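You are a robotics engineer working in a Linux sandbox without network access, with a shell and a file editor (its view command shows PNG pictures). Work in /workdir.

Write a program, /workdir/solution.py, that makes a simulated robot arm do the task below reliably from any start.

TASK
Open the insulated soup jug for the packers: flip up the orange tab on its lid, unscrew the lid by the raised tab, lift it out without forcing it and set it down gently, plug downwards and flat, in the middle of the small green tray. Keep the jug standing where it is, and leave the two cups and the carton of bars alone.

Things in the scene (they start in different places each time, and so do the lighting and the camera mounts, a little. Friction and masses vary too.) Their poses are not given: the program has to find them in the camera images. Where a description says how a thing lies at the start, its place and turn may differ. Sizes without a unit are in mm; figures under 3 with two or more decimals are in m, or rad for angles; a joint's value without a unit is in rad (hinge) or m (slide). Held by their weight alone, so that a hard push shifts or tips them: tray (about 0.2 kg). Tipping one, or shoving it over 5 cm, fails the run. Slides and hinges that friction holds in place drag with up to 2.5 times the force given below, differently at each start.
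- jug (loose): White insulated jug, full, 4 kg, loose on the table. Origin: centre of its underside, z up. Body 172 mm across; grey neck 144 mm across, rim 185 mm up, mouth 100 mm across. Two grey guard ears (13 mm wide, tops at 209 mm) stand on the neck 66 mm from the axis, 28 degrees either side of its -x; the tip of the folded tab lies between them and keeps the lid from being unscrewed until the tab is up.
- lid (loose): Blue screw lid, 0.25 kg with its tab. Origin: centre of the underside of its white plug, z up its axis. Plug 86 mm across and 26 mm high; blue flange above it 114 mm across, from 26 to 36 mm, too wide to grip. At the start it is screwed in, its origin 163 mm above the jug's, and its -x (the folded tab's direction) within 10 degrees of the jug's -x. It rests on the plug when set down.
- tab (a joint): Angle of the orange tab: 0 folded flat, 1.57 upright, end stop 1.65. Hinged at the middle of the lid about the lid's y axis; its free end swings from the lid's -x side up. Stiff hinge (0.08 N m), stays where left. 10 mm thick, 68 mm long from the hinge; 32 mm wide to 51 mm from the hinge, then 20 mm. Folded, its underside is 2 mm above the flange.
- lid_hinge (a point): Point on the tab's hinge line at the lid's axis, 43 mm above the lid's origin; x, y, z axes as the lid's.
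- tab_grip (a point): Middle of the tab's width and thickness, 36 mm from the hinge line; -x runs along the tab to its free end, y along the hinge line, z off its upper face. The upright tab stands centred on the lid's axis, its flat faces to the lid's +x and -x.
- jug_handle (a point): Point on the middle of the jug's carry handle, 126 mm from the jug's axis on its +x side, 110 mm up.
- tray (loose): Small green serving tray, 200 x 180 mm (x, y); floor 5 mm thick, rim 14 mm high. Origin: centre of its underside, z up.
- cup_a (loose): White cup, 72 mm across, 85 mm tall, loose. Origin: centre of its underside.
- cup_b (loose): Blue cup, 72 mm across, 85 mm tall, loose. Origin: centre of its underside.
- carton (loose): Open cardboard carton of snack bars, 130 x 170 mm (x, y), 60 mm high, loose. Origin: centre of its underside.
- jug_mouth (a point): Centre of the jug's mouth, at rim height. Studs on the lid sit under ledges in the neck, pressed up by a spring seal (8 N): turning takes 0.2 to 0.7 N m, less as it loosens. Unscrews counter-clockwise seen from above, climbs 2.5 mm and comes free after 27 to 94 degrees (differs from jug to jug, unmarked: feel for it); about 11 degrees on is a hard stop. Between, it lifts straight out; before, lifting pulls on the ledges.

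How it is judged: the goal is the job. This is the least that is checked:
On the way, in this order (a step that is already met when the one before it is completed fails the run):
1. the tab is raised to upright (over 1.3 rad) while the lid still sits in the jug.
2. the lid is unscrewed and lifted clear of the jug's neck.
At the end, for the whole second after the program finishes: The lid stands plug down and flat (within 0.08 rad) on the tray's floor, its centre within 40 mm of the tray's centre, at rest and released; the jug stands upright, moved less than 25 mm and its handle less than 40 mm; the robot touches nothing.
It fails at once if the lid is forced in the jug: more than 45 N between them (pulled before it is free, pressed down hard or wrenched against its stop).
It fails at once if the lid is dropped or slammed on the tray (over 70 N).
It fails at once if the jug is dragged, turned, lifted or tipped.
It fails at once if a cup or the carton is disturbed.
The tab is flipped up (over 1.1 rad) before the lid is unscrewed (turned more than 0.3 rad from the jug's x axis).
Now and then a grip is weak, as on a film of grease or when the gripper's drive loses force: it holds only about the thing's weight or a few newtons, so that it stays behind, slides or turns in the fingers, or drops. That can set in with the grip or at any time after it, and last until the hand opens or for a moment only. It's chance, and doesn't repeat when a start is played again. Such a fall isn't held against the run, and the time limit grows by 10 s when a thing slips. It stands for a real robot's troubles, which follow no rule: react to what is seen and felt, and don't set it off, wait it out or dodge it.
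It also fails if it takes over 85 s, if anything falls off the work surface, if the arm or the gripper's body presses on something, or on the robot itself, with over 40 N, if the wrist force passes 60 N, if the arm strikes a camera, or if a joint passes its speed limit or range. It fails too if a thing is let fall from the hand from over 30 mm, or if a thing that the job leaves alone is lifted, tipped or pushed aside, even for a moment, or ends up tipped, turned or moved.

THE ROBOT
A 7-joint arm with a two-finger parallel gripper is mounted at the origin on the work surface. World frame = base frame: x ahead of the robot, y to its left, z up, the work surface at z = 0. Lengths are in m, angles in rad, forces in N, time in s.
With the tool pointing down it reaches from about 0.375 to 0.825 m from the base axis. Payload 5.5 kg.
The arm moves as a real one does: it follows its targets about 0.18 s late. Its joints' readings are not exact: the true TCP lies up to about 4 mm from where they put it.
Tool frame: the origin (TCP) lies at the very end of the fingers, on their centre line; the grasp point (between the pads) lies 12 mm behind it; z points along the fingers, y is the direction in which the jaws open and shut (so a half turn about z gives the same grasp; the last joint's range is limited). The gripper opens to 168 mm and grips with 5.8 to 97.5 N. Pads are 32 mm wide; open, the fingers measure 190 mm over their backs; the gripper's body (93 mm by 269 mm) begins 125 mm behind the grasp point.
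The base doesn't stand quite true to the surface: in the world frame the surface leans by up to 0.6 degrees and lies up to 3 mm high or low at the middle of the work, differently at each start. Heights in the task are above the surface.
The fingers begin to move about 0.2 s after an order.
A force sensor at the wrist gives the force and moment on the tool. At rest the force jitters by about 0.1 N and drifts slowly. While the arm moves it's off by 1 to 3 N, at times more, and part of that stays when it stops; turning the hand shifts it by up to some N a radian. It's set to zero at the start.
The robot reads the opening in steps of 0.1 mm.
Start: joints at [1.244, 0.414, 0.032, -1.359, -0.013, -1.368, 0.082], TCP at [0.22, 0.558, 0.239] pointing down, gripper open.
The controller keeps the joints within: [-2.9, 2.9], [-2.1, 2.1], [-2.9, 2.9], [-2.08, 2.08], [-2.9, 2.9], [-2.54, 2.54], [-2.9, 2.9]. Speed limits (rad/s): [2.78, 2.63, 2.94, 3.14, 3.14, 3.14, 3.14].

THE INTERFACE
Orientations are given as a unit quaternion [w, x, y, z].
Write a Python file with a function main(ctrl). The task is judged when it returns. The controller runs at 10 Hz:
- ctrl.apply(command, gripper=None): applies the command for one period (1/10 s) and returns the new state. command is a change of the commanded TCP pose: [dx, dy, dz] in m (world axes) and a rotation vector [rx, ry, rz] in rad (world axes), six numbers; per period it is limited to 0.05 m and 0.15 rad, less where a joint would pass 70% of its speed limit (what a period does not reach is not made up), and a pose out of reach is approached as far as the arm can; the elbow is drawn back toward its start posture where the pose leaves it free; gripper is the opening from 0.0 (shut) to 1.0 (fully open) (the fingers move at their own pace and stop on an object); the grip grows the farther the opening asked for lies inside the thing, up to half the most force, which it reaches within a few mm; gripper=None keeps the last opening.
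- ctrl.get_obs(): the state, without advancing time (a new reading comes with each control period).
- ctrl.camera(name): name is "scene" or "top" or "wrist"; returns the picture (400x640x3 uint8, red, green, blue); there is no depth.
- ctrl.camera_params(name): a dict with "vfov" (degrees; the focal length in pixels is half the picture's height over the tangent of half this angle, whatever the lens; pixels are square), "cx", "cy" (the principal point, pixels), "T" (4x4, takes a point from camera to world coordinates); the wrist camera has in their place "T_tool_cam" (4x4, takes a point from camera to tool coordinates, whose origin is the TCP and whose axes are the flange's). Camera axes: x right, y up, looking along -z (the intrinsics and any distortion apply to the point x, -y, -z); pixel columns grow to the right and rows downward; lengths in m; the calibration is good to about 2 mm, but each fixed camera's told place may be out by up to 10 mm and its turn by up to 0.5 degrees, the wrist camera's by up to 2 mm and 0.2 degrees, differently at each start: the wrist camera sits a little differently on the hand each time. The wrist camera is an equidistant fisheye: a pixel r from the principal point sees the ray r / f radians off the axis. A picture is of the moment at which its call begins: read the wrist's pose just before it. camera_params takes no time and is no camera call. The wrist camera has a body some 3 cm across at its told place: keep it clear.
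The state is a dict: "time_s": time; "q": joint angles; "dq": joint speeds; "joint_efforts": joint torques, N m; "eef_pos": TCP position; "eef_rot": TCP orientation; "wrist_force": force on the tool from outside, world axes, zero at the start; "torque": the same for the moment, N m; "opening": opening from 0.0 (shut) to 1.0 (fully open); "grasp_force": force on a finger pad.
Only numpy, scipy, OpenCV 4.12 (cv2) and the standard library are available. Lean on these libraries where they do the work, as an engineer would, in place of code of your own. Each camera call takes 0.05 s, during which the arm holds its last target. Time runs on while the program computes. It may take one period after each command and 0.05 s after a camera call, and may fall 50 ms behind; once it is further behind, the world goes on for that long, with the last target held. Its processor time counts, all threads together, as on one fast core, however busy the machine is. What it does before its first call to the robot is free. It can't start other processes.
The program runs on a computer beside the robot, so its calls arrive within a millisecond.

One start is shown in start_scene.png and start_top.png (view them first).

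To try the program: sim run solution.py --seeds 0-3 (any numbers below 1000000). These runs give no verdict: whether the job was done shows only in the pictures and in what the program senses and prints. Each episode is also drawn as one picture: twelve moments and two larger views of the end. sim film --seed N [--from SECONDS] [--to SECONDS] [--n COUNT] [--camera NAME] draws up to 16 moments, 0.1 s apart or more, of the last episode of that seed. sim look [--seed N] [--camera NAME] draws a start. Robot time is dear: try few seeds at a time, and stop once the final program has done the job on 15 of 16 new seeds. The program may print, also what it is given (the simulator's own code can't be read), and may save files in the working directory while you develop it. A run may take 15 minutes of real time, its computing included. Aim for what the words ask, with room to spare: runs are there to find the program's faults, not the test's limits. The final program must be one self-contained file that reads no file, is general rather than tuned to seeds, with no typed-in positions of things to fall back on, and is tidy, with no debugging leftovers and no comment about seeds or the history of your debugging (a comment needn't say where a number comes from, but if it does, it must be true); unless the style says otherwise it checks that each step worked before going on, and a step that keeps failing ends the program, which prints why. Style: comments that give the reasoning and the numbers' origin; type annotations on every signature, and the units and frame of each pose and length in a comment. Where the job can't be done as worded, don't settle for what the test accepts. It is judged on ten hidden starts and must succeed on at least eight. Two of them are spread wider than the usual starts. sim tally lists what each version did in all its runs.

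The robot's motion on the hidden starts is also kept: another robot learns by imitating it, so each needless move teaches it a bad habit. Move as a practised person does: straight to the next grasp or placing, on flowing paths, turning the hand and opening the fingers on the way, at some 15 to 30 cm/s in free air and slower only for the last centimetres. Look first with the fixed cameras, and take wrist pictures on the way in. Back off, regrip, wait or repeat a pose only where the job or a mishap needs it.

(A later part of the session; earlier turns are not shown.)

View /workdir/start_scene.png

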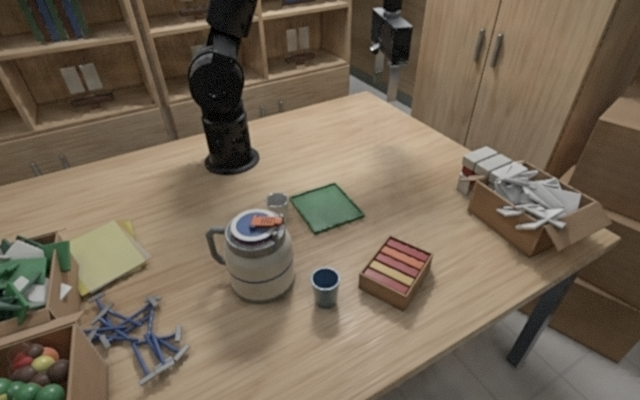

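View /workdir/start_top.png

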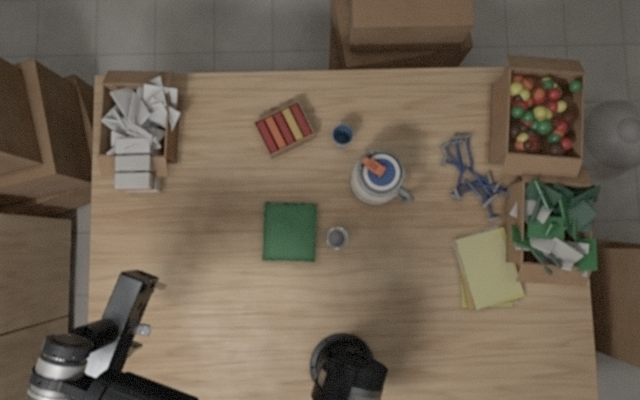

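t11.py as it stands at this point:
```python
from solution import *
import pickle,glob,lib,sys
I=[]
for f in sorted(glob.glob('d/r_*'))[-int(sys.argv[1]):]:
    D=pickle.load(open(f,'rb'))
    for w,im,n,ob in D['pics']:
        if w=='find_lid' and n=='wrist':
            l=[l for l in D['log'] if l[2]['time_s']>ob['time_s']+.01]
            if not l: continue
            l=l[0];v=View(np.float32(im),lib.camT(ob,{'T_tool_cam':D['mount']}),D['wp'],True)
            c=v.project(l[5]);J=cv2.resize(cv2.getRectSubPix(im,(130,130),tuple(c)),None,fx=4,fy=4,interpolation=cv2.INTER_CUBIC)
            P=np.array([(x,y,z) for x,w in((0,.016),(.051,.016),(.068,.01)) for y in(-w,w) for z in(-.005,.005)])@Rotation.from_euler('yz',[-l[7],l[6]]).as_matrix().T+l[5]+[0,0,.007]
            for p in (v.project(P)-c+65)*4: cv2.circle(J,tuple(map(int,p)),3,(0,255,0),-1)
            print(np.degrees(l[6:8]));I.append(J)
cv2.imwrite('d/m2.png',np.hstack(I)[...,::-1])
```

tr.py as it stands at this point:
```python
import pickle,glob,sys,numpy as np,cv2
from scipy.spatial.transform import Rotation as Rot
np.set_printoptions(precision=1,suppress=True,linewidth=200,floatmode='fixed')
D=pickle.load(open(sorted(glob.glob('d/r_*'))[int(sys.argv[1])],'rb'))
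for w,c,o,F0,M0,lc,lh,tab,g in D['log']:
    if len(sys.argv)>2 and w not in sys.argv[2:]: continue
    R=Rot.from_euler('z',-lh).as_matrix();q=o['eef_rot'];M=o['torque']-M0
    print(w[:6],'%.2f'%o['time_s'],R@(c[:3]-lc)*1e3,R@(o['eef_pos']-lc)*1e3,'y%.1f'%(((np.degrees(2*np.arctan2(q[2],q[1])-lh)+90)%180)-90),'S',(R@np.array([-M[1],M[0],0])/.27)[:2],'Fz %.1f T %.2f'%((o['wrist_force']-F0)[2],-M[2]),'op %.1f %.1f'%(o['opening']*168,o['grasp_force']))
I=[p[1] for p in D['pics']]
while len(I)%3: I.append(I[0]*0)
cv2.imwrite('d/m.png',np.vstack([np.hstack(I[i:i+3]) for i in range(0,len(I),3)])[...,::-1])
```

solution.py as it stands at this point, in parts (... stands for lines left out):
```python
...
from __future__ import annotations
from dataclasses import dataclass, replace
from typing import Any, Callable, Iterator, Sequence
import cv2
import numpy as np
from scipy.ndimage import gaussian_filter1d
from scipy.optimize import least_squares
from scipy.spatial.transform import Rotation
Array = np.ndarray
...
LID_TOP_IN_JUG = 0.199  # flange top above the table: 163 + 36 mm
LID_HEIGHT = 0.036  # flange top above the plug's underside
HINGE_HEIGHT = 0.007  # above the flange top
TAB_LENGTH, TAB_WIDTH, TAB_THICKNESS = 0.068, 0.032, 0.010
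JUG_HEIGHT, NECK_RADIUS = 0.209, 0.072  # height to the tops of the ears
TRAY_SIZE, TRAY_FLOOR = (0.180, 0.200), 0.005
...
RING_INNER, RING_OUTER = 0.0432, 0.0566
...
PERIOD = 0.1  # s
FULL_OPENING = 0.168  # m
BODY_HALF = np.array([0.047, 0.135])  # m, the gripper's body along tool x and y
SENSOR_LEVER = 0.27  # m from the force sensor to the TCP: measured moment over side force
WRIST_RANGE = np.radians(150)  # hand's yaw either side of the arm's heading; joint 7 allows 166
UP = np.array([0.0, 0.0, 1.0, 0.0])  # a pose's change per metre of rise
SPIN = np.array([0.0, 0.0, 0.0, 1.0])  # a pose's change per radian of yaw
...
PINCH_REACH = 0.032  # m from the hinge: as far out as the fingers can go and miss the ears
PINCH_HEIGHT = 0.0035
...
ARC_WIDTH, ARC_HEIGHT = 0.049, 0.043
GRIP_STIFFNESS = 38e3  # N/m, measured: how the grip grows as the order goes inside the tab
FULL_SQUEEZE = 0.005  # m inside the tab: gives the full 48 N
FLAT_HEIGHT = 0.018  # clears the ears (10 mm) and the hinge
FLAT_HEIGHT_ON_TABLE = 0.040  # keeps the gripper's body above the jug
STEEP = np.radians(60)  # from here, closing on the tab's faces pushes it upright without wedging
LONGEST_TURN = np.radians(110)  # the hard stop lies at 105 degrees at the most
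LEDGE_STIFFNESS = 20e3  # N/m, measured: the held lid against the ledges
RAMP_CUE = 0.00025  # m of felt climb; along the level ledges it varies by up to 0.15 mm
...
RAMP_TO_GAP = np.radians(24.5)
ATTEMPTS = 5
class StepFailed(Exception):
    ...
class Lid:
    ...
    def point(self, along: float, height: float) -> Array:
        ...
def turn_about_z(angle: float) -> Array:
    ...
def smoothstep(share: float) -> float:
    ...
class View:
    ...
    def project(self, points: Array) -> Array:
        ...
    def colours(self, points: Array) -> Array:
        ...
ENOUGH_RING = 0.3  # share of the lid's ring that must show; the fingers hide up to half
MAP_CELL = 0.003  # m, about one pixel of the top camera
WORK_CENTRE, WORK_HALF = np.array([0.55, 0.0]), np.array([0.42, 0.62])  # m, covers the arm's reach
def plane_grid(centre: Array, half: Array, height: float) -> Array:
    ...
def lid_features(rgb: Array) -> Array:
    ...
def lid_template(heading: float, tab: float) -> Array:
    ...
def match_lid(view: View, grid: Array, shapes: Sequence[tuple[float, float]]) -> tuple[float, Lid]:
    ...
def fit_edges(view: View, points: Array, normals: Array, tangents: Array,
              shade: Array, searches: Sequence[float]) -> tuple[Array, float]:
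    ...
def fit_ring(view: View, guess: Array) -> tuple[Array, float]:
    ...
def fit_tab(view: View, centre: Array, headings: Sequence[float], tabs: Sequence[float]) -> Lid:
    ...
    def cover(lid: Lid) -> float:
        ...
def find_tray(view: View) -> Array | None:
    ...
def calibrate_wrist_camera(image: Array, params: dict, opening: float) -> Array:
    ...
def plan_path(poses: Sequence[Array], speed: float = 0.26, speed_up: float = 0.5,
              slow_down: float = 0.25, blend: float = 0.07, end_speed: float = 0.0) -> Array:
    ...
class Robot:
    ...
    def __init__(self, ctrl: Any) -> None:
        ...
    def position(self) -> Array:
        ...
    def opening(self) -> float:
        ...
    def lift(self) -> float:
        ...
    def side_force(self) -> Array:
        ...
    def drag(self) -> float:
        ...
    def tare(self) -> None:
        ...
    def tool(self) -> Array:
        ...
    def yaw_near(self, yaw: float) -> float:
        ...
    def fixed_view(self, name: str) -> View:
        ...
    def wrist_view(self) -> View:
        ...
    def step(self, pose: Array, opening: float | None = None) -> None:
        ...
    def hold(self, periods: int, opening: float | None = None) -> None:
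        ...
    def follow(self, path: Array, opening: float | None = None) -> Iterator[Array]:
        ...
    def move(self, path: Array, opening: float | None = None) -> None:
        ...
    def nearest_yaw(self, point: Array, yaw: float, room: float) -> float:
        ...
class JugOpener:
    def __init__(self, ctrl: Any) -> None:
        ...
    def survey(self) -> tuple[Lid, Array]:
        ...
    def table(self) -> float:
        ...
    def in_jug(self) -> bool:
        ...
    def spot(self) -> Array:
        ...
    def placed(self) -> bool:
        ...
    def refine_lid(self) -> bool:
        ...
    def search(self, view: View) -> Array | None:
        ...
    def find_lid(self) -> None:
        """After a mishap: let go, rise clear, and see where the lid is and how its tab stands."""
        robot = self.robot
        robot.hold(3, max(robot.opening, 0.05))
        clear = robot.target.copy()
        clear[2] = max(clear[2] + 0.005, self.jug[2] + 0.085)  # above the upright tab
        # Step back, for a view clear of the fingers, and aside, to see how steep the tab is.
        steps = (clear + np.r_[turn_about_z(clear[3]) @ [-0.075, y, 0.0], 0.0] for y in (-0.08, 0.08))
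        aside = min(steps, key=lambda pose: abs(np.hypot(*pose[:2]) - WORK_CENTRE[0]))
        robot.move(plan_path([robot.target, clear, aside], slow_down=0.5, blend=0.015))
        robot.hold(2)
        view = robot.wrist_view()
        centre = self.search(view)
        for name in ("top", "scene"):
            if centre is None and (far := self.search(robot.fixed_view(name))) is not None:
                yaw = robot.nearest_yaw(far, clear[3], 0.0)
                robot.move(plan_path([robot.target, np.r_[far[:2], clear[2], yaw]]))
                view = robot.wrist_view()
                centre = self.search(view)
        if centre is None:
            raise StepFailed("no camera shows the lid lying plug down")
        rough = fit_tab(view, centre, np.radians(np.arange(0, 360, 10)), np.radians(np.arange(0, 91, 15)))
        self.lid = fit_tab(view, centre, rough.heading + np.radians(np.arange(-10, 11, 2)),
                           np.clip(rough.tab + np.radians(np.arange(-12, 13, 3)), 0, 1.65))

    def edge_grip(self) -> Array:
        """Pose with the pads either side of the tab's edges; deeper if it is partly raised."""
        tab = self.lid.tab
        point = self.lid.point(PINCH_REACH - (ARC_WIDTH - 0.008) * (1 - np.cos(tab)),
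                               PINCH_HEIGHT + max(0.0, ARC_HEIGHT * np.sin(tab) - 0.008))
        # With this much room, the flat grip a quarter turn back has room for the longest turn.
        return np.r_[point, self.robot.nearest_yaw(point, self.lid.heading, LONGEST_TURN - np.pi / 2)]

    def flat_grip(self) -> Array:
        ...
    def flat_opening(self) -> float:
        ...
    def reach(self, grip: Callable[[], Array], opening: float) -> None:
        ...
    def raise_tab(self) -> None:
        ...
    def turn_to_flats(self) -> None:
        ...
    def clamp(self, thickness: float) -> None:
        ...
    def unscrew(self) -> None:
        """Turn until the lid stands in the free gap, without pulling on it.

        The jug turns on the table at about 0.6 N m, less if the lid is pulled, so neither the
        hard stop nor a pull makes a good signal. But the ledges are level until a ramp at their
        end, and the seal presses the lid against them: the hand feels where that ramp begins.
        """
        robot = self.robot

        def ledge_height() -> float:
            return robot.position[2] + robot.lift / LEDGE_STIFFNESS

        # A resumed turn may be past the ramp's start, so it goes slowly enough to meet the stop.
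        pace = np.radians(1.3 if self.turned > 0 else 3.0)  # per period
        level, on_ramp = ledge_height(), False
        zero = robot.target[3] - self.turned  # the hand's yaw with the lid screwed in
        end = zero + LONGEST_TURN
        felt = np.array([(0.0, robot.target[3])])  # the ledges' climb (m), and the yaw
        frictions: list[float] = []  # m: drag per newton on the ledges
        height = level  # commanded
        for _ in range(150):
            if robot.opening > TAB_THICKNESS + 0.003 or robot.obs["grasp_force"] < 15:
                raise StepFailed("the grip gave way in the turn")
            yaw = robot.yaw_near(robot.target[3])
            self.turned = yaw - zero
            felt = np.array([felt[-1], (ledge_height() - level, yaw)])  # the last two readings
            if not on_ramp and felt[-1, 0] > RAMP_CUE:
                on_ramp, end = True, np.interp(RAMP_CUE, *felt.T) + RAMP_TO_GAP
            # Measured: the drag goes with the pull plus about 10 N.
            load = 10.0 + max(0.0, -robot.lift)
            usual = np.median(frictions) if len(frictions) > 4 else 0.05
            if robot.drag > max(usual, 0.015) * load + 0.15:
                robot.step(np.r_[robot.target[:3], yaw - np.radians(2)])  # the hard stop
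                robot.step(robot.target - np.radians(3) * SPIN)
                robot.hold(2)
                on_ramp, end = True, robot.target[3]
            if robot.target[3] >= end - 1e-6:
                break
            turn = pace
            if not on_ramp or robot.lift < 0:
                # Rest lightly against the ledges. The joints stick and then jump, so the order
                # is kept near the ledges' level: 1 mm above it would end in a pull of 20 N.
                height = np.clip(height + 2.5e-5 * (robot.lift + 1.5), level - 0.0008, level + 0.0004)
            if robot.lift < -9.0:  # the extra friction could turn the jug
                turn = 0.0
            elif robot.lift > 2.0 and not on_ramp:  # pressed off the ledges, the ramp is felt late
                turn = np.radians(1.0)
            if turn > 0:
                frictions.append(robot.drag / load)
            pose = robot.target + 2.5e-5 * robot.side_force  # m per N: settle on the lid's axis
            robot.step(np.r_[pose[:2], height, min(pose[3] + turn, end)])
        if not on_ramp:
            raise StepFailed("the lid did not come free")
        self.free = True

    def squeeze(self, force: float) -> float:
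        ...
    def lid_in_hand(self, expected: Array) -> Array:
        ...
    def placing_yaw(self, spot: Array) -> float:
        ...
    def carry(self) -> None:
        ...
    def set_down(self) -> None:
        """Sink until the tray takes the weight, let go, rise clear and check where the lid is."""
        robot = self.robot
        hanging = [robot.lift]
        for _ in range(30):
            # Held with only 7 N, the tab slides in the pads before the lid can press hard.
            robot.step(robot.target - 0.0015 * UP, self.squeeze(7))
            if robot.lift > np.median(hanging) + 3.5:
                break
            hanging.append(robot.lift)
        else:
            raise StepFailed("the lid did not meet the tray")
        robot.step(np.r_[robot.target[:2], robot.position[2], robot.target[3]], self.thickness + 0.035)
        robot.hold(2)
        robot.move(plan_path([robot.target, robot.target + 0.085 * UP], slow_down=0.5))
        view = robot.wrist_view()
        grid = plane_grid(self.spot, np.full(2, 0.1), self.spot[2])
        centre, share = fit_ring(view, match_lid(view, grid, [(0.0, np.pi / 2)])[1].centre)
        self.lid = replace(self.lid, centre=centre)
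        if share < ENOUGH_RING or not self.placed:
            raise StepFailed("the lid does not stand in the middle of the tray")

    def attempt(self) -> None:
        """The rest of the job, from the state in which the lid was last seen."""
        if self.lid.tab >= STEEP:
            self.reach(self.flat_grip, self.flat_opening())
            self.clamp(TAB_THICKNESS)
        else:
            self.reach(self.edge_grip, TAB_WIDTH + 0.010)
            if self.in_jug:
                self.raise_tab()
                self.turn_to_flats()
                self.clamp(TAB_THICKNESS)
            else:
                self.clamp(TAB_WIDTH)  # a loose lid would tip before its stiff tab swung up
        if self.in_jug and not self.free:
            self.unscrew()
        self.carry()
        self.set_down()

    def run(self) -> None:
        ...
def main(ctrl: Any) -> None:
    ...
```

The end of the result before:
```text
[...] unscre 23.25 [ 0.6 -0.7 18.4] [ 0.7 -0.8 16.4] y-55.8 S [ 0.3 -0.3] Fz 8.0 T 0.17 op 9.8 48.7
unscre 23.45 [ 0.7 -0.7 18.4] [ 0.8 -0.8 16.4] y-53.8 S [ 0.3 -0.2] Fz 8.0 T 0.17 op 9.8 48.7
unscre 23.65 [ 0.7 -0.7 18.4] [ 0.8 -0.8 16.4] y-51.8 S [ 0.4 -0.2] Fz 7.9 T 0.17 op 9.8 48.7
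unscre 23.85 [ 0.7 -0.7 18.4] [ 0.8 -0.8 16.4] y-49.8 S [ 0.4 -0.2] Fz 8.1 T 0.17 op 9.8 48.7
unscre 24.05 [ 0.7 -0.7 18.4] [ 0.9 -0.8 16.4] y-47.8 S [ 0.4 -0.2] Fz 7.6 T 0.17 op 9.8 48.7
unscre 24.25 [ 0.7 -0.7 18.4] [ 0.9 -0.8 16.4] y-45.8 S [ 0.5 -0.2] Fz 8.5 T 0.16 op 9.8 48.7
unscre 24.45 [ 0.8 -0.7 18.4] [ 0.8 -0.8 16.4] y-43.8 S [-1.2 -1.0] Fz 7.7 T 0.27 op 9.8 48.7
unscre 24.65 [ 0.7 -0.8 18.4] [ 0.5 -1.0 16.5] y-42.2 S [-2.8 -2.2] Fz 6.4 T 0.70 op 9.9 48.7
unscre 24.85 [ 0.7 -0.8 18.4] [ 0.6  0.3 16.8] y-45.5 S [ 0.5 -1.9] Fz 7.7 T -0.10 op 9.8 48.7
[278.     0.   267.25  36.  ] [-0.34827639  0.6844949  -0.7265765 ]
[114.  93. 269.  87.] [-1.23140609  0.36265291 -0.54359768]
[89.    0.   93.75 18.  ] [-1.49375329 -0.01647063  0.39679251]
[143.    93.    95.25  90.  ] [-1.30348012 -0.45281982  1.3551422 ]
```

```bash
cd /workdir; cat > t13.py <<'E'
import pickle,glob,numpy as np,cv2,sys
F=sorted(glob.glob('d/r_*'));sel=[int(a) for a in sys.argv[1:]]
im=np.full((260*len(sel),1800,3),255,np.uint8)
for r,k in enumerate(sel):
    L=pickle.load(open(F[k],'rb'))['log'];t=np.array([l[2]['time_s'] for l in L]);c=np.array([l[1][:3] for l in L]);m=np.array([l[2]['eef_pos'] for l in L])
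    e=(m-np.stack([np.interp(t-.175,t,c[:,i]) for i in range(3)],1))*1e3;y0=130+260*r
    for d in range(-4,5,2):cv2.line(im,(0,y0-d*22),(1800,y0-d*22),(0,0,0) if d==0 else (210,210,210))
    for i,col in enumerate([(0,0,255),(0,160,0),(255,0,0)]): cv2.polylines(im,[np.int32(np.c_[t*55,y0-e[:,i].clip(-5.8,5.8)*22])],False,col,2 if i==2 else 1)
    for j in range(1,len(L)):
        if L[j][0]!=L[j-1][0]: cv2.line(im,(int(t[j]*55),y0-125),(int(t[j]*55),y0+125),(150,150,150));cv2.putText(im,L[j][0][:5],(int(t[j]*55),y0-110),0,.45,(0,0,0))
cv2.imwrite('d/m.png',im)
E
python3 t13.py -2 -1 -4 5 6 10
```

View /workdir/d/m.png

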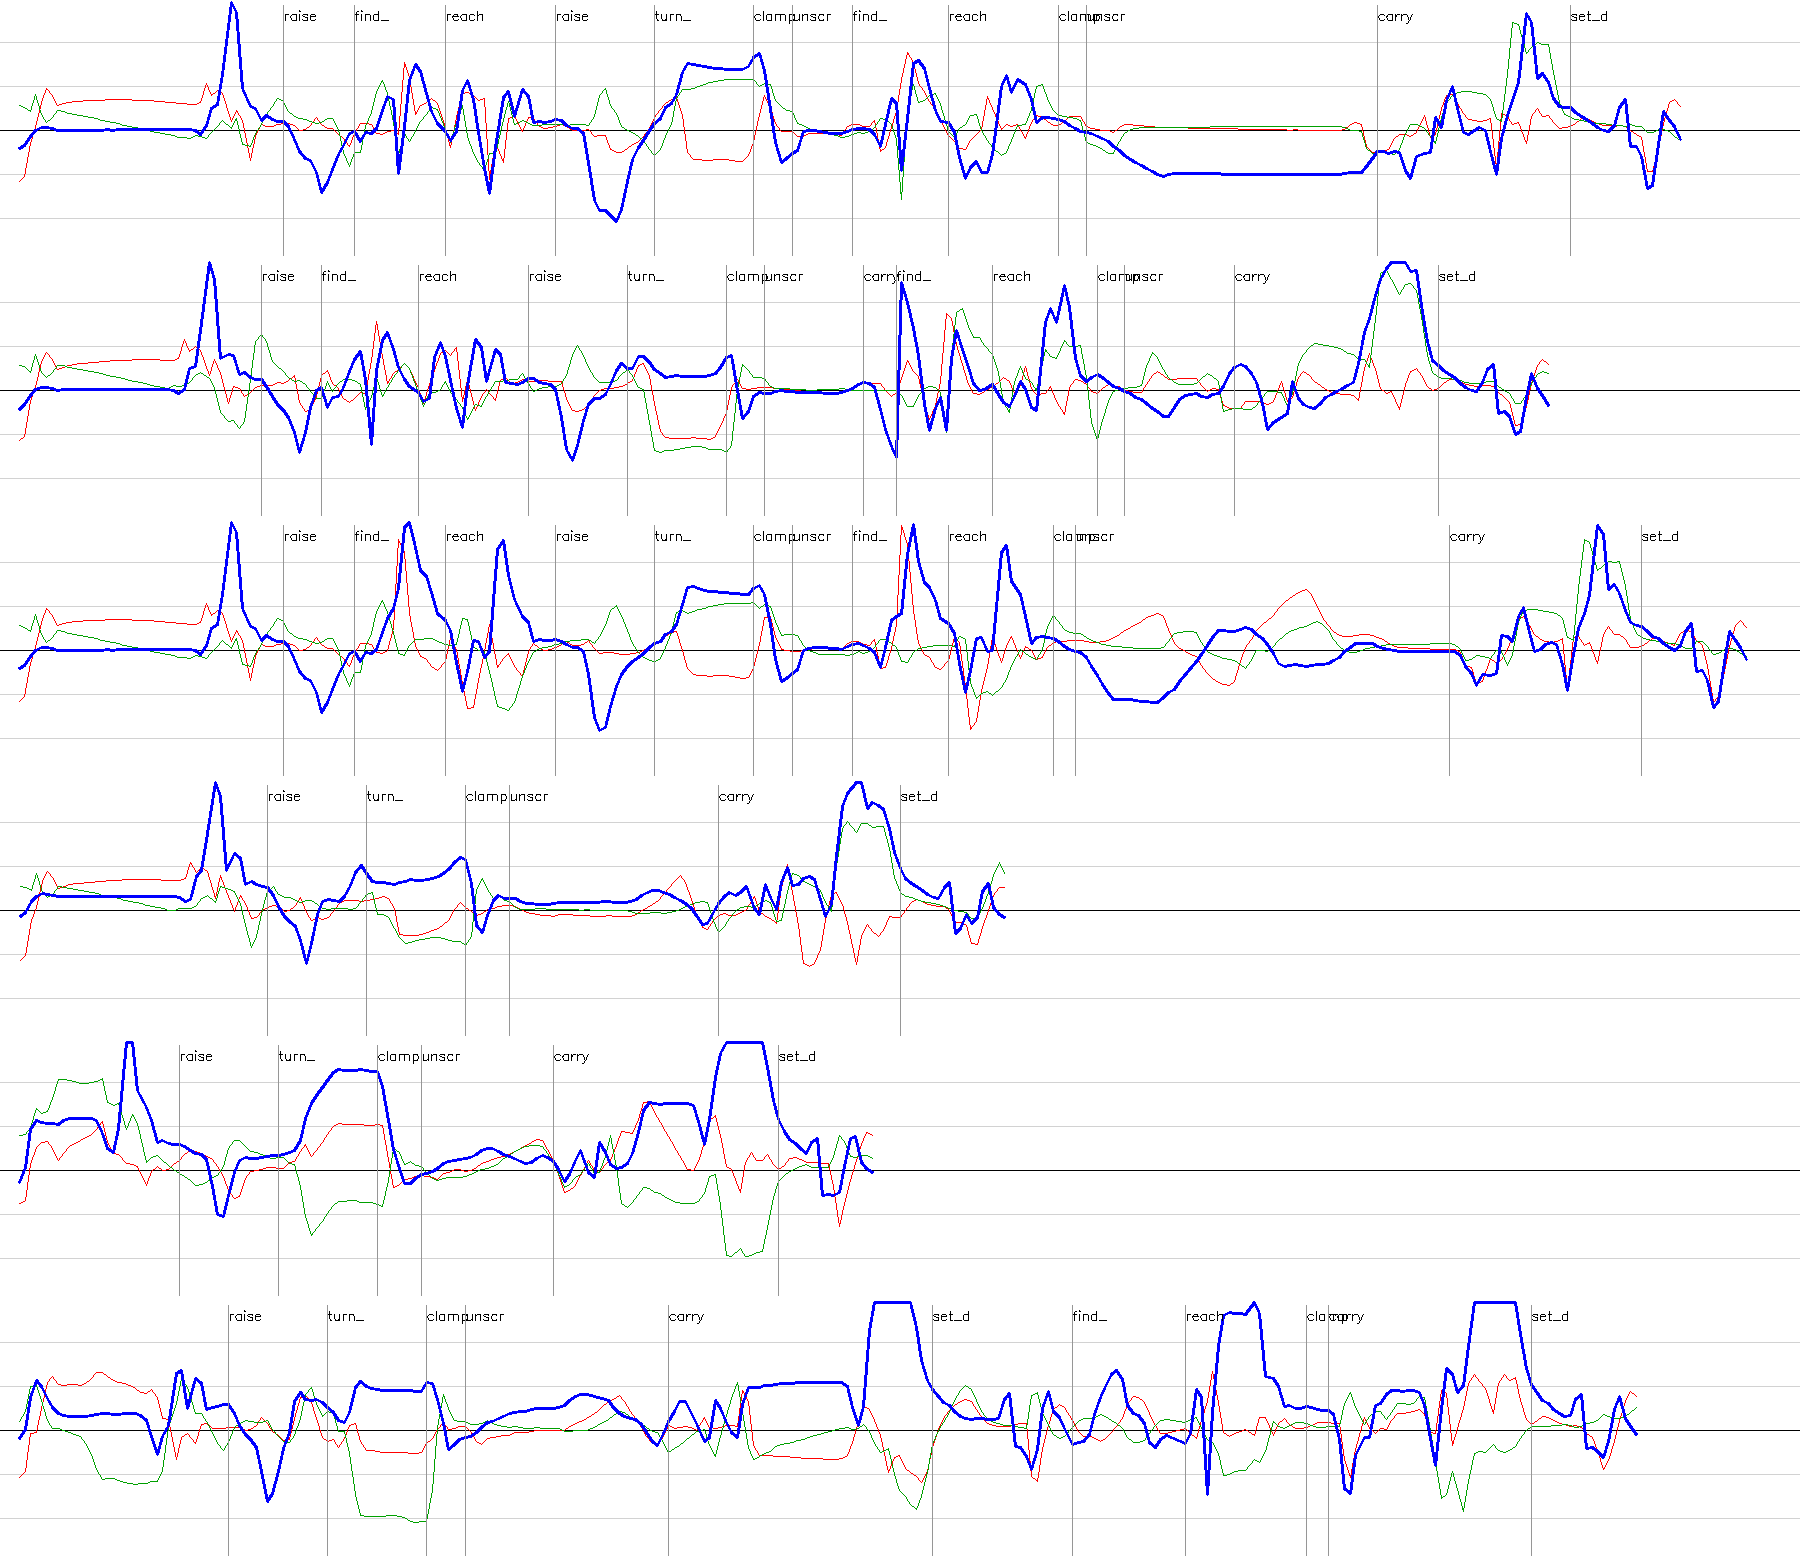

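```bash
cd /workdir; python3 - <<'E'
s=open('solution.py').read()
def R(a,b):
    global s
    assert s.count(a)==1,a
    s=s.replace(a,b)
def B(a,z,b):
    global s
    i=s.index(a);j=s.index(z,i);s=s[:i]+b+s[j:]
B("        rough = fit_tab(view, centre, np.radians(np.arange(0, 360","    def edge_grip",'''        self.lid = replace(self.lid, centre=centre)
        if self.in_jug and self.turned == 0:  # a known heading makes the tab's angle much surer
            self.lid = fit_tab(view, centre, [self.lid.heading], np.radians(np.arange(0, 95, 3)))
            return
        rough = fit_tab(view, centre, np.radians(np.arange(0, 360, 10)), np.radians(np.arange(0, 91, 15)))
        self.lid = fit_tab(view, centre, rough.heading + np.radians(np.arange(-10, 11, 2)),
                           np.clip(rough.tab + np.radians(np.arange(-12, 13, 3)), 0, 1.65))

''')
B("        height = level  # commanded","            if robot.opening > TAB_TH","        height, next_rest = level, 0  # m, commanded; the period from which it may rest again\n        for period in range(130):\n")
R("            self.turned = yaw - zero\n","            self.turned = max(0.0, yaw - zero)\n")
R('''            turn = pace
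''','''            if period >= next_rest and (robot.lift < -9.0 or felt[-1, 0] < -0.0004):
                # The arm works off a steady tracking error only while it stands still.
                height, next_rest = level, period + 8
                robot.step(np.r_[robot.target[:2], height, robot.target[3]])
                robot.hold(3)
                continue
            turn = pace
''')
R("level - 0.0008, level + 0.0004","level - 0.0015, level + 0.0004")
open('solution.py','w').write(s)
E
mk(){ cat solution.py wrap.py > $1; cat >> $1; }
mk fa.py <<'E'
def FAULT(s,w,n,g):
    if w=='raise_tab' and 11<=n and 'find_lid' not in s.t0: return .0335/.168
    if w=='unscrew' and 9<=n<=11: return .016/.168
    return g
E
mk fb.py <<'E'
def FAULT(s,w,n,g):
    if w=='raise_tab' and 9<=n and 'find_lid' not in s.t0: return .0335/.168
    if w=='unscrew' and 5<=n<=7: return .016/.168
    if w=='carry' and n<=10 and g<.1: return .01006/.168
    return g
E
sim run fa.py --seeds 1| grep -v drawn; sim run fb.py --seeds 5| grep -v drawn;  python3 summ.py 2; python3 t11.py 2;python3 tr.py -2 unscrew | sed -n 10,80p | cut -c1-120 | awk 'NR%2'; python3 summ.py 2 >/dev/null
```

View /workdir/d/m2.png

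```text
seed 1: ran (34.9 s, 0.15 s of it while the program computed)
  peaks (forces smoothed over 0.04 s; joint_speed as a share of its limit): {'wrist_N': 16.81, 'joint_speed': 0.42}
  printed:
    attempt 1, 6.3 s: the tab slid out of the pinch
    attempt 2, 15.3 s: the grip gave way in the turn
    done: the lid stands on the tray
    jug [ 0.5367 -0.1324  0.1993] surv [ 0.529 -0.113  0.199] tray [0.613 0.115]
1 run
seed 5: ran (45.17 s, 0.17 s of it while the program computed)
  peaks (forces smoothed over 0.04 s; joint_speed as a share of its limit): {'wrist_N': 14.64, 'joint_speed': 0.43}
  printed:
    attempt 1, 6.3 s: the tab slid out of the pinch
    attempt 2, 15.0 s: the grip gave way in the turn
    attempt 3, 33.5 s: the lid slid out of the fingers
    done: the lid stands on the tray
    jug [ 0.5019 -0.2057  0.1959] surv [ 0.496 -0.2    0.199] tray [0.5026 0.2761]
1 run
 rea S0 z-0/1 rai S10 z-9/6 g9 cla S3 z-6/2 uns S7 z-8/8 T0.38 Tend0.38 turn78 set S4 z-3/17 n9 off[-2.3  1.6] [179.2 199.2] q7 1.9
 rea S0 z-1/0 rai S7 z-10/5 g7 cla S4 z-3/3 uns S6 z-7/8 T0.59 Tend0.59 turn90 set S3 z-3/15 n5 off[ 5.8 13.8] [217.  203.8] q7 1.4
[267.25  36.  ]
[110.  93.]
[50.25 18.  ]
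[64. 90.]
[140.  93.]
unscre 15.20 [ 0.0  0.0 16.9] [-0.6 -0.0 16.8] y-65.4 S [-0.5 -0.8] Fz -0.7 T 0.19 op 9.9 48.4
unscre 19.65 [-0.0  0.0 18.1] [ 0.0 -0.7 17.9] y-89.8 S [-0.0 -0.9] Fz 2.5 T 0.04 op 9.8 48.7
unscre 19.85 [-0.0 -0.0 18.3] [-0.1 -0.5 17.9] y-88.4 S [-0.0  0.6] Fz 2.4 T 0.15 op 9.8 48.7
unscre 20.05 [-0.0  0.0 18.5] [-0.1 -0.1 17.7] y-86.5 S [ 0.8 -1.0] Fz 4.8 T 0.13 op 9.8 48.7
unscre 20.25 [ 0.0 -0.0 18.5] [-0.2  0.2 17.3] y-84.6 S [0.2 0.3] Fz 5.6 T 0.14 op 9.8 48.7
unscre 20.45 [ 0.0 -0.0 18.1] [-0.1  0.3 17.0] y-83.1 S [-0.5 -0.2] Fz 5.7 T 0.13 op 9.8 48.7
unscre 20.65 [ 0.0 -0.0 18.1] [-0.1  0.4 17.0] y-82.8 S [-0.1  0.2] Fz 6.1 T 0.15 op 9.8 48.7
unscre 20.85 [ 0.0 -0.0 18.4] [-0.1  0.4 17.0] y-82.2 S [0.1 0.3] Fz 6.2 T 0.16 op 9.8 48.7
unscre 21.05 [ 0.0  0.0 18.5] [-0.1  0.4 17.0] y-80.5 S [0.3 0.3] Fz 6.3 T 0.16 op 9.8 48.7
unscre 21.25 [ 0.0  0.0 18.5] [-0.2  0.4 16.7] y-78.6 S [-0.1  0.2] Fz 6.4 T 0.15 op 9.8 48.7
unscre 21.45 [ 0.0  0.0 18.1] [-0.1  0.4 16.4] y-76.6 S [-0.2  0.0] Fz 7.5 T 0.16 op 9.8 48.7
unscre 21.65 [ 0.0  0.0 18.1] [-0.0  0.5 16.3] y-75.9 S [-0.2  0.0] Fz 7.7 T 0.17 op 9.8 48.7
unscre 21.85 [ 0.0  0.0 18.3] [-0.0  0.5 16.3] y-75.7 S [-0.1  0.1] Fz 7.8 T 0.16 op 9.8 48.7
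unscre 22.05 [ 0.0  0.1 18.5] [-0.0  0.5 16.3] y-74.4 S [0.0 0.2] Fz 7.4 T 0.17 op 9.8 48.7
unscre 22.25 [ 0.0  0.1 18.5] [-0.0  0.5 16.3] y-72.6 S [0.4 0.2] Fz 7.6 T 0.18 op 9.8 48.7
unscre 22.45 [ 0.0  0.1 18.5] [-0.1  0.5 16.5] y-70.6 S [-0.1  0.3] Fz 7.1 T 0.16 op 9.8 48.7
unscre 22.65 [ 0.0  0.1 18.1] [ 0.0  0.6 16.4] y-69.1 S [-0.3 -0.2] Fz 7.4 T 0.16 op 9.8 48.7
unscre 22.85 [ 0.0  0.1 18.1] [ 0.0  0.6 16.4] y-68.8 S [0.0 0.2] Fz 7.3 T 0.16 op 9.8 48.7
unscre 23.05 [ 0.0  0.1 18.5] [ 0.0  0.6 16.4] y-68.2 S [0.1 0.2] Fz 7.3 T 0.15 op 9.8 48.7
unscre 23.25 [ 0.0  0.1 18.5] [ 0.0  0.6 16.4] y-66.5 S [0.1 0.3] Fz 7.4 T 0.16 op 9.8 48.7
unscre 23.45 [ 0.1  0.1 18.5] [-0.0  0.6 16.4] y-64.6 S [0.2 0.3] Fz 7.4 T 0.17 op 9.8 48.7
unscre 23.65 [ 0.1  0.1 18.1] [-0.0  0.5 16.5] y-62.6 S [-0.4  0.0] Fz 7.2 T 0.17 op 9.8 48.7
unscre 23.85 [ 0.1  0.1 18.1] [ 0.0  0.6 16.4] y-61.9 S [-0.5 -0.4] Fz 7.3 T 0.17 op 9.8 48.7
unscre 24.05 [ 0.0  0.1 18.3] [ 0.0  0.6 16.4] y-61.7 S [-0.5 -0.4] Fz 7.0 T 0.18 op 9.8 48.7
unscre 24.25 [ 0.0  0.1 18.5] [ 0.0  0.6 16.4] y-60.4 S [-0.6 -0.5] Fz 7.7 T 0.18 op 9.8 48.7
unscre 24.45 [-0.0  0.1 18.5] [ 0.0  0.6 16.4] y-58.5 S [-0.7 -0.5] Fz 7.4 T 0.17 op 9.8 48.7
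unscre 24.65 [-0.1  0.0 18.5] [-0.0  0.6 16.4] y-56.6 S [ 0.1 -0.1] Fz 7.0 T 0.18 op 9.8 48.7
unscre 24.85 [-0.1  0.0 18.1] [-0.1  0.5 16.4] y-55.1 S [0.1 0.3] Fz 7.5 T 0.17 op 9.8 48.7
unscre 25.05 [-0.1  0.0 18.1] [-0.1  0.5 16.4] y-54.8 S [0.1 0.3] Fz 7.3 T 0.16 op 9.8 48.7
unscre 25.25 [-0.0  0.1 18.5] [-0.1  0.5 16.4] y-54.2 S [0.1 0.3] Fz 7.6 T 0.16 op 9.8 48.7
unscre 25.45 [-0.0  0.1 18.5] [-0.1  0.5 16.4] y-52.5 S [0.1 0.3] Fz 7.3 T 0.16 op 9.8 48.7
unscre 25.65 [-0.0  0.1 18.5] [-0.1  0.5 16.4] y-50.5 S [0.1 0.3] Fz 7.1 T 0.17 op 9.8 48.7
unscre 25.85 [-0.0  0.1 18.1] [-0.2  0.5 16.5] y-48.6 S [-0.3 -0.1] Fz 7.2 T 0.16 op 9.8 48.7
unscre 26.05 [-0.0  0.1 18.1] [-0.1  0.5 16.4] y-47.9 S [-0.5 -0.7] Fz 7.3 T 0.18 op 9.8 48.7
unscre 26.25 [-0.0  0.1 18.3] [-0.1  0.5 16.4] y-47.7 S [-0.5 -0.8] Fz 6.9 T 0.19 op 9.8 48.7
unscre 26.45 [-0.1  0.0 18.5] [-0.1  0.5 16.4] y-46.4 S [-0.8 -1.4] Fz 7.0 T 0.19 op 9.8 48.7
```

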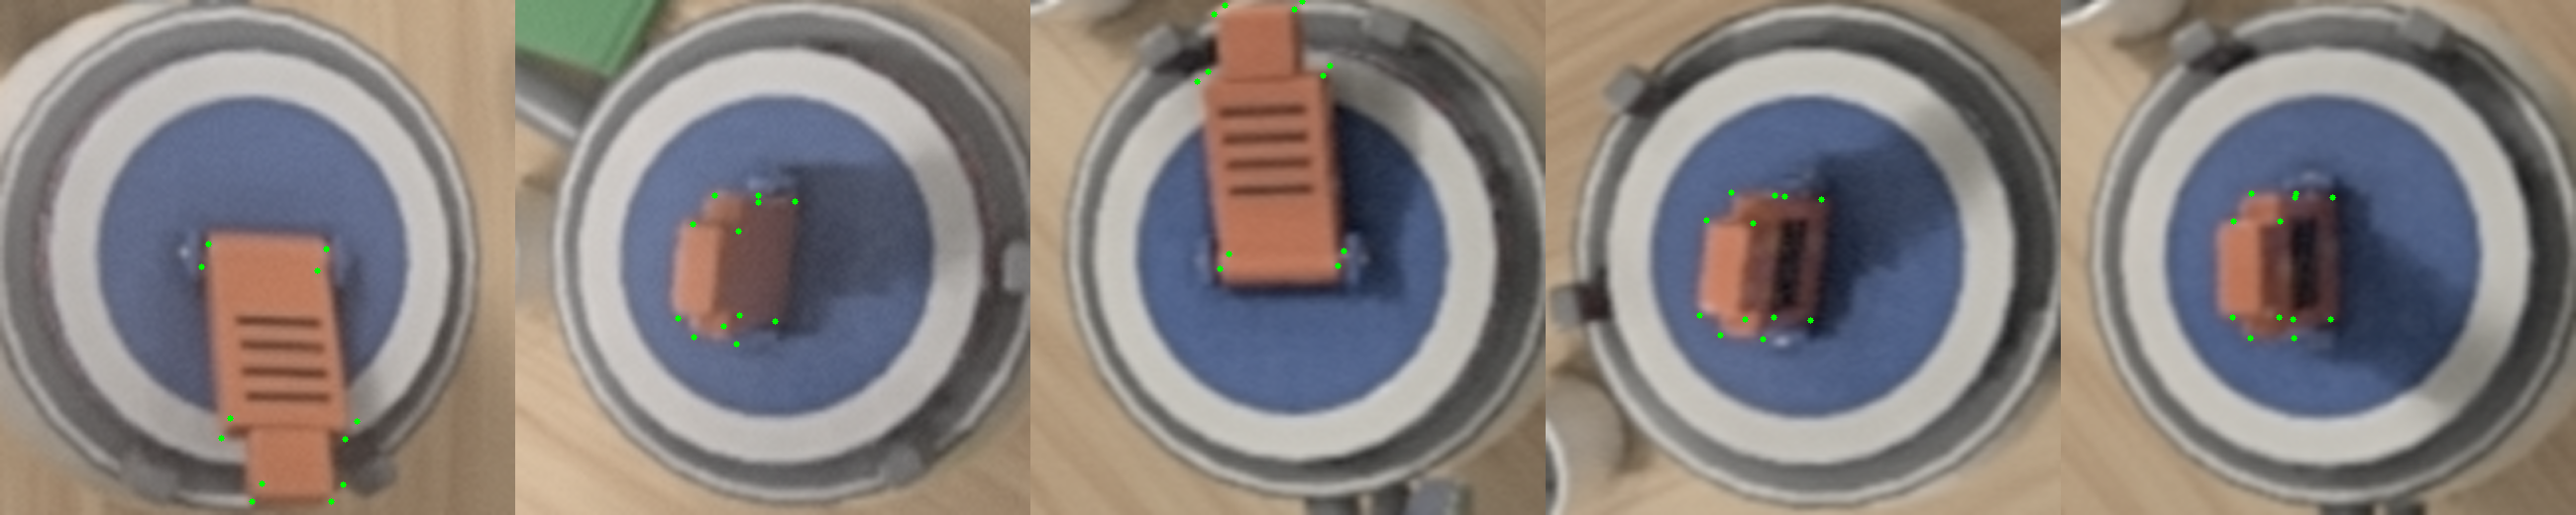

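```bash
cd /workdir; python3 - <<'E'
s=open('solution.py').read()
def R(a,b):
    global s
    assert s.count(a)==1,a
    s=s.replace(a,b)
def B(a,z,b):
    global s
    i=s.index(a);j=s.index(z,i);s=s[:i]+b+s[j:]
B("        height, next_rest","            if robot.opening > TAB_TH","        height = level  # m, commanded\n        for _ in range(150):\n")
B("            if period >= next_rest","            turn = pace\n","")
R("level - 0.0015,","level - 0.0025,")
R('''            self.reach(self.flat_grip, self.flat_opening())
''','''            self.reach(self.flat_grip, self.flat_opening())
            self.robot.hold(5)  # the arm overshoots by 2 mm; gripping now would press on the lid
''')
open('solution.py','w').write(s)
E
cat solution.py wrap.py > dev.py; sim run dev.py --seeds 100-109 | grep -v "drawn\|printed"; python3 summ.py 10
```

View /workdir/d/m.png

```text
seed 100: ran (18.01 s, 0.16 s of it while the program computed)
  peaks (forces smoothed over 0.04 s; joint_speed as a share of its limit): {'wrist_N': 14.53, 'joint_speed': 0.41}
    done: the lid stands on the tray
    jug [0.5874 0.0767 0.1972] surv [0.58  0.064 0.199] tray [ 0.4504 -0.1997]
seed 101: ran (18.72 s, 0.17 s of it while the program computed)
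  peaks (forces smoothed over 0.04 s; joint_speed as a share of its limit): {'wrist_N': 16.09, 'joint_speed': 0.42}
    done: the lid stands on the tray
    jug [ 0.5321 -0.1883  0.1973] surv [ 0.532 -0.188  0.199] tray [0.6084 0.1608]
seed 102: ran (18.12 s, 0.17 s of it while the program computed)
  peaks (forces smoothed over 0.04 s; joint_speed as a share of its limit): {'wrist_N': 15.99, 'joint_speed': 0.42}
    done: the lid stands on the tray
    jug [0.6351 0.1465 0.1973] surv [0.643 0.16  0.199] tray [ 0.4953 -0.1095]
seed 103: ran (19.91 s, 0.16 s of it while the program computed)
  peaks (forces smoothed over 0.04 s; joint_speed as a share of its limit): {'wrist_N': 14.09, 'joint_speed': 0.42}
    done: the lid stands on the tray
    jug [ 0.49   -0.2212  0.1965] surv [ 0.49  -0.197  0.199] tray [0.447  0.1121]
seed 104: ran (18.31 s, 0.16 s of it while the program computed)
  peaks (forces smoothed over 0.04 s; joint_speed as a share of its limit): {'wrist_N': 16.28, 'joint_speed': 0.42}
    done: the lid stands on the tray
    jug [0.5217 0.1463 0.1989] surv [0.508 0.154 0.199] tray [ 0.4915 -0.1685]
seed 105: ran (17.92 s, 0.17 s of it while the program computed)
  peaks (forces smoothed over 0.04 s; joint_speed as a share of its limit): {'wrist_N': 17.52, 'joint_speed': 0.42}
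    done: the lid stands on the tray
    jug [0.5703 0.1889 0.2016] surv [0.586 0.208 0.199] tray [ 0.5545 -0.2255]
seed 106: ran (19.71 s, 0.16 s of it while the program computed)
  peaks (forces smoothed over 0.04 s; joint_speed as a share of its limit): {'wrist_N': 14.83, 'joint_speed': 0.42}
    done: the lid stands on the tray
    jug [ 0.5309 -0.2558  0.196 ] surv [ 0.532 -0.257  0.199] tray [0.6536 0.2616]
seed 107: ran (18.3 s, 0.15 s of it while the program computed)
  peaks (forces smoothed over 0.04 s; joint_speed as a share of its limit): {'wrist_N': 15.79, 'joint_speed': 0.42}
    done: the lid stands on the tray
    jug [0.6704 0.1826 0.1973] surv [0.67  0.172 0.199] tray [ 0.4349 -0.1825]
seed 108: ran (16.92 s, 0.17 s of it while the program computed)
  peaks (forces smoothed over 0.04 s; joint_speed as a share of its limit): {'wrist_N': 14.68, 'joint_speed': 0.43}
    done: the lid stands on the tray
    jug [0.5384 0.1244 0.2007] surv [0.535 0.121 0.199] tray [ 0.4623 -0.1108]
seed 109: ran (20.31 s, 0.16 s of it while the program computed)
  peaks (forces smoothed over 0.04 s; joint_speed as a share of its limit): {'wrist_N': 15.17, 'joint_speed': 0.42}
    done: the lid stands on the tray
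    jug [ 0.5025 -0.2602  0.2038] surv [ 0.499 -0.278  0.199] tray [0.4165 0.2995]
10 run
 rea S0 z0/2 rai S6 z-11/2 g5 cla S4 z-4/2 uns S4 z-4/4 T0.21 Tend0.09 turn58 set S3 z-3/16 n8 off[ 1.5 -1.5] [200.8 181.3] q7 1.7
 rea S0 z-1/0 rai S5 z-8/5 g9 cla S1 z-4/0 uns S1 z-7/5 T0.21 Tend0.05 turn84 set S3 z-3/14 n8 off[ 0.4 -3.4] [200.9 180.1] q7 1.8
 rea S0 z-1/0 rai S6 z-12/0 g9 cla S4 z-2/4 uns S4 z-1/5 T0.19 Tend0.08 turn40 set S3 z-2/18 n7 off[-0.6 -0.3] [181. 201.] q7 1.7
 rea S0 z-1/-0 rai S5 z-9/6 g8 cla S4 z-3/1 uns S1 z-2/4 T0.19 Tend0.07 turn64 set S3 z-4/14 n7 off[1.8 8.2] [203.6 199.7] q7 1.2
 rea S0 z-2/-1 rai S5 z-10/4 g9 cla S5 z-3/0 uns S1 z-3/4 T0.25 Tend0.10 turn73 set S5 z-3/16 n10 off[4.2 1.8] [178.8 199.1] q7 1.2
 rea S0 z-0/1 rai S4 z-11/1 g10 cla S3 z-4/1 uns S3 z-4/4 T0.15 Tend0.06 turn37 set S4 z-3/15 n7 off[-1.7 -3.8] [180.8 200.9] q7 1.5
 rea S0 z0/1 rai S7 z-12/5 g6 cla S6 z-6/1 uns S1 z-2/4 T0.25 Tend0.11 turn57 set S5 z-3/17 n8 off[-0.2  1.1] [180. 207.] q7 1.1
 rea S0 z-1/0 rai S6 z-10/6 g7 cla S4 z-9/2 uns S4 z-10/3 T0.21 Tend0.08 turn54 set S4 z-3/15 n7 off[ 5.1 13.2] [209.1 205.4] q7 1.0
 rea S0 z-0/0 rai S5 z-10/5 g9 cla S3 z-6/2 uns S4 z-7/3 T0.16 Tend0.09 turn44 set S4 z-3/14 n9 off[-0.1 -1.1] [199.4 180. ] q7 0.8
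 rea S0 z-1/0 rai S6 z-10/2 g10 cla S6 z-4/0 uns S2 z-2/4 T0.22 Tend0.10 turn46 set S5 z-3/16 n10 off[-5.9  2. ] [177. 195.] q7 1.8
```

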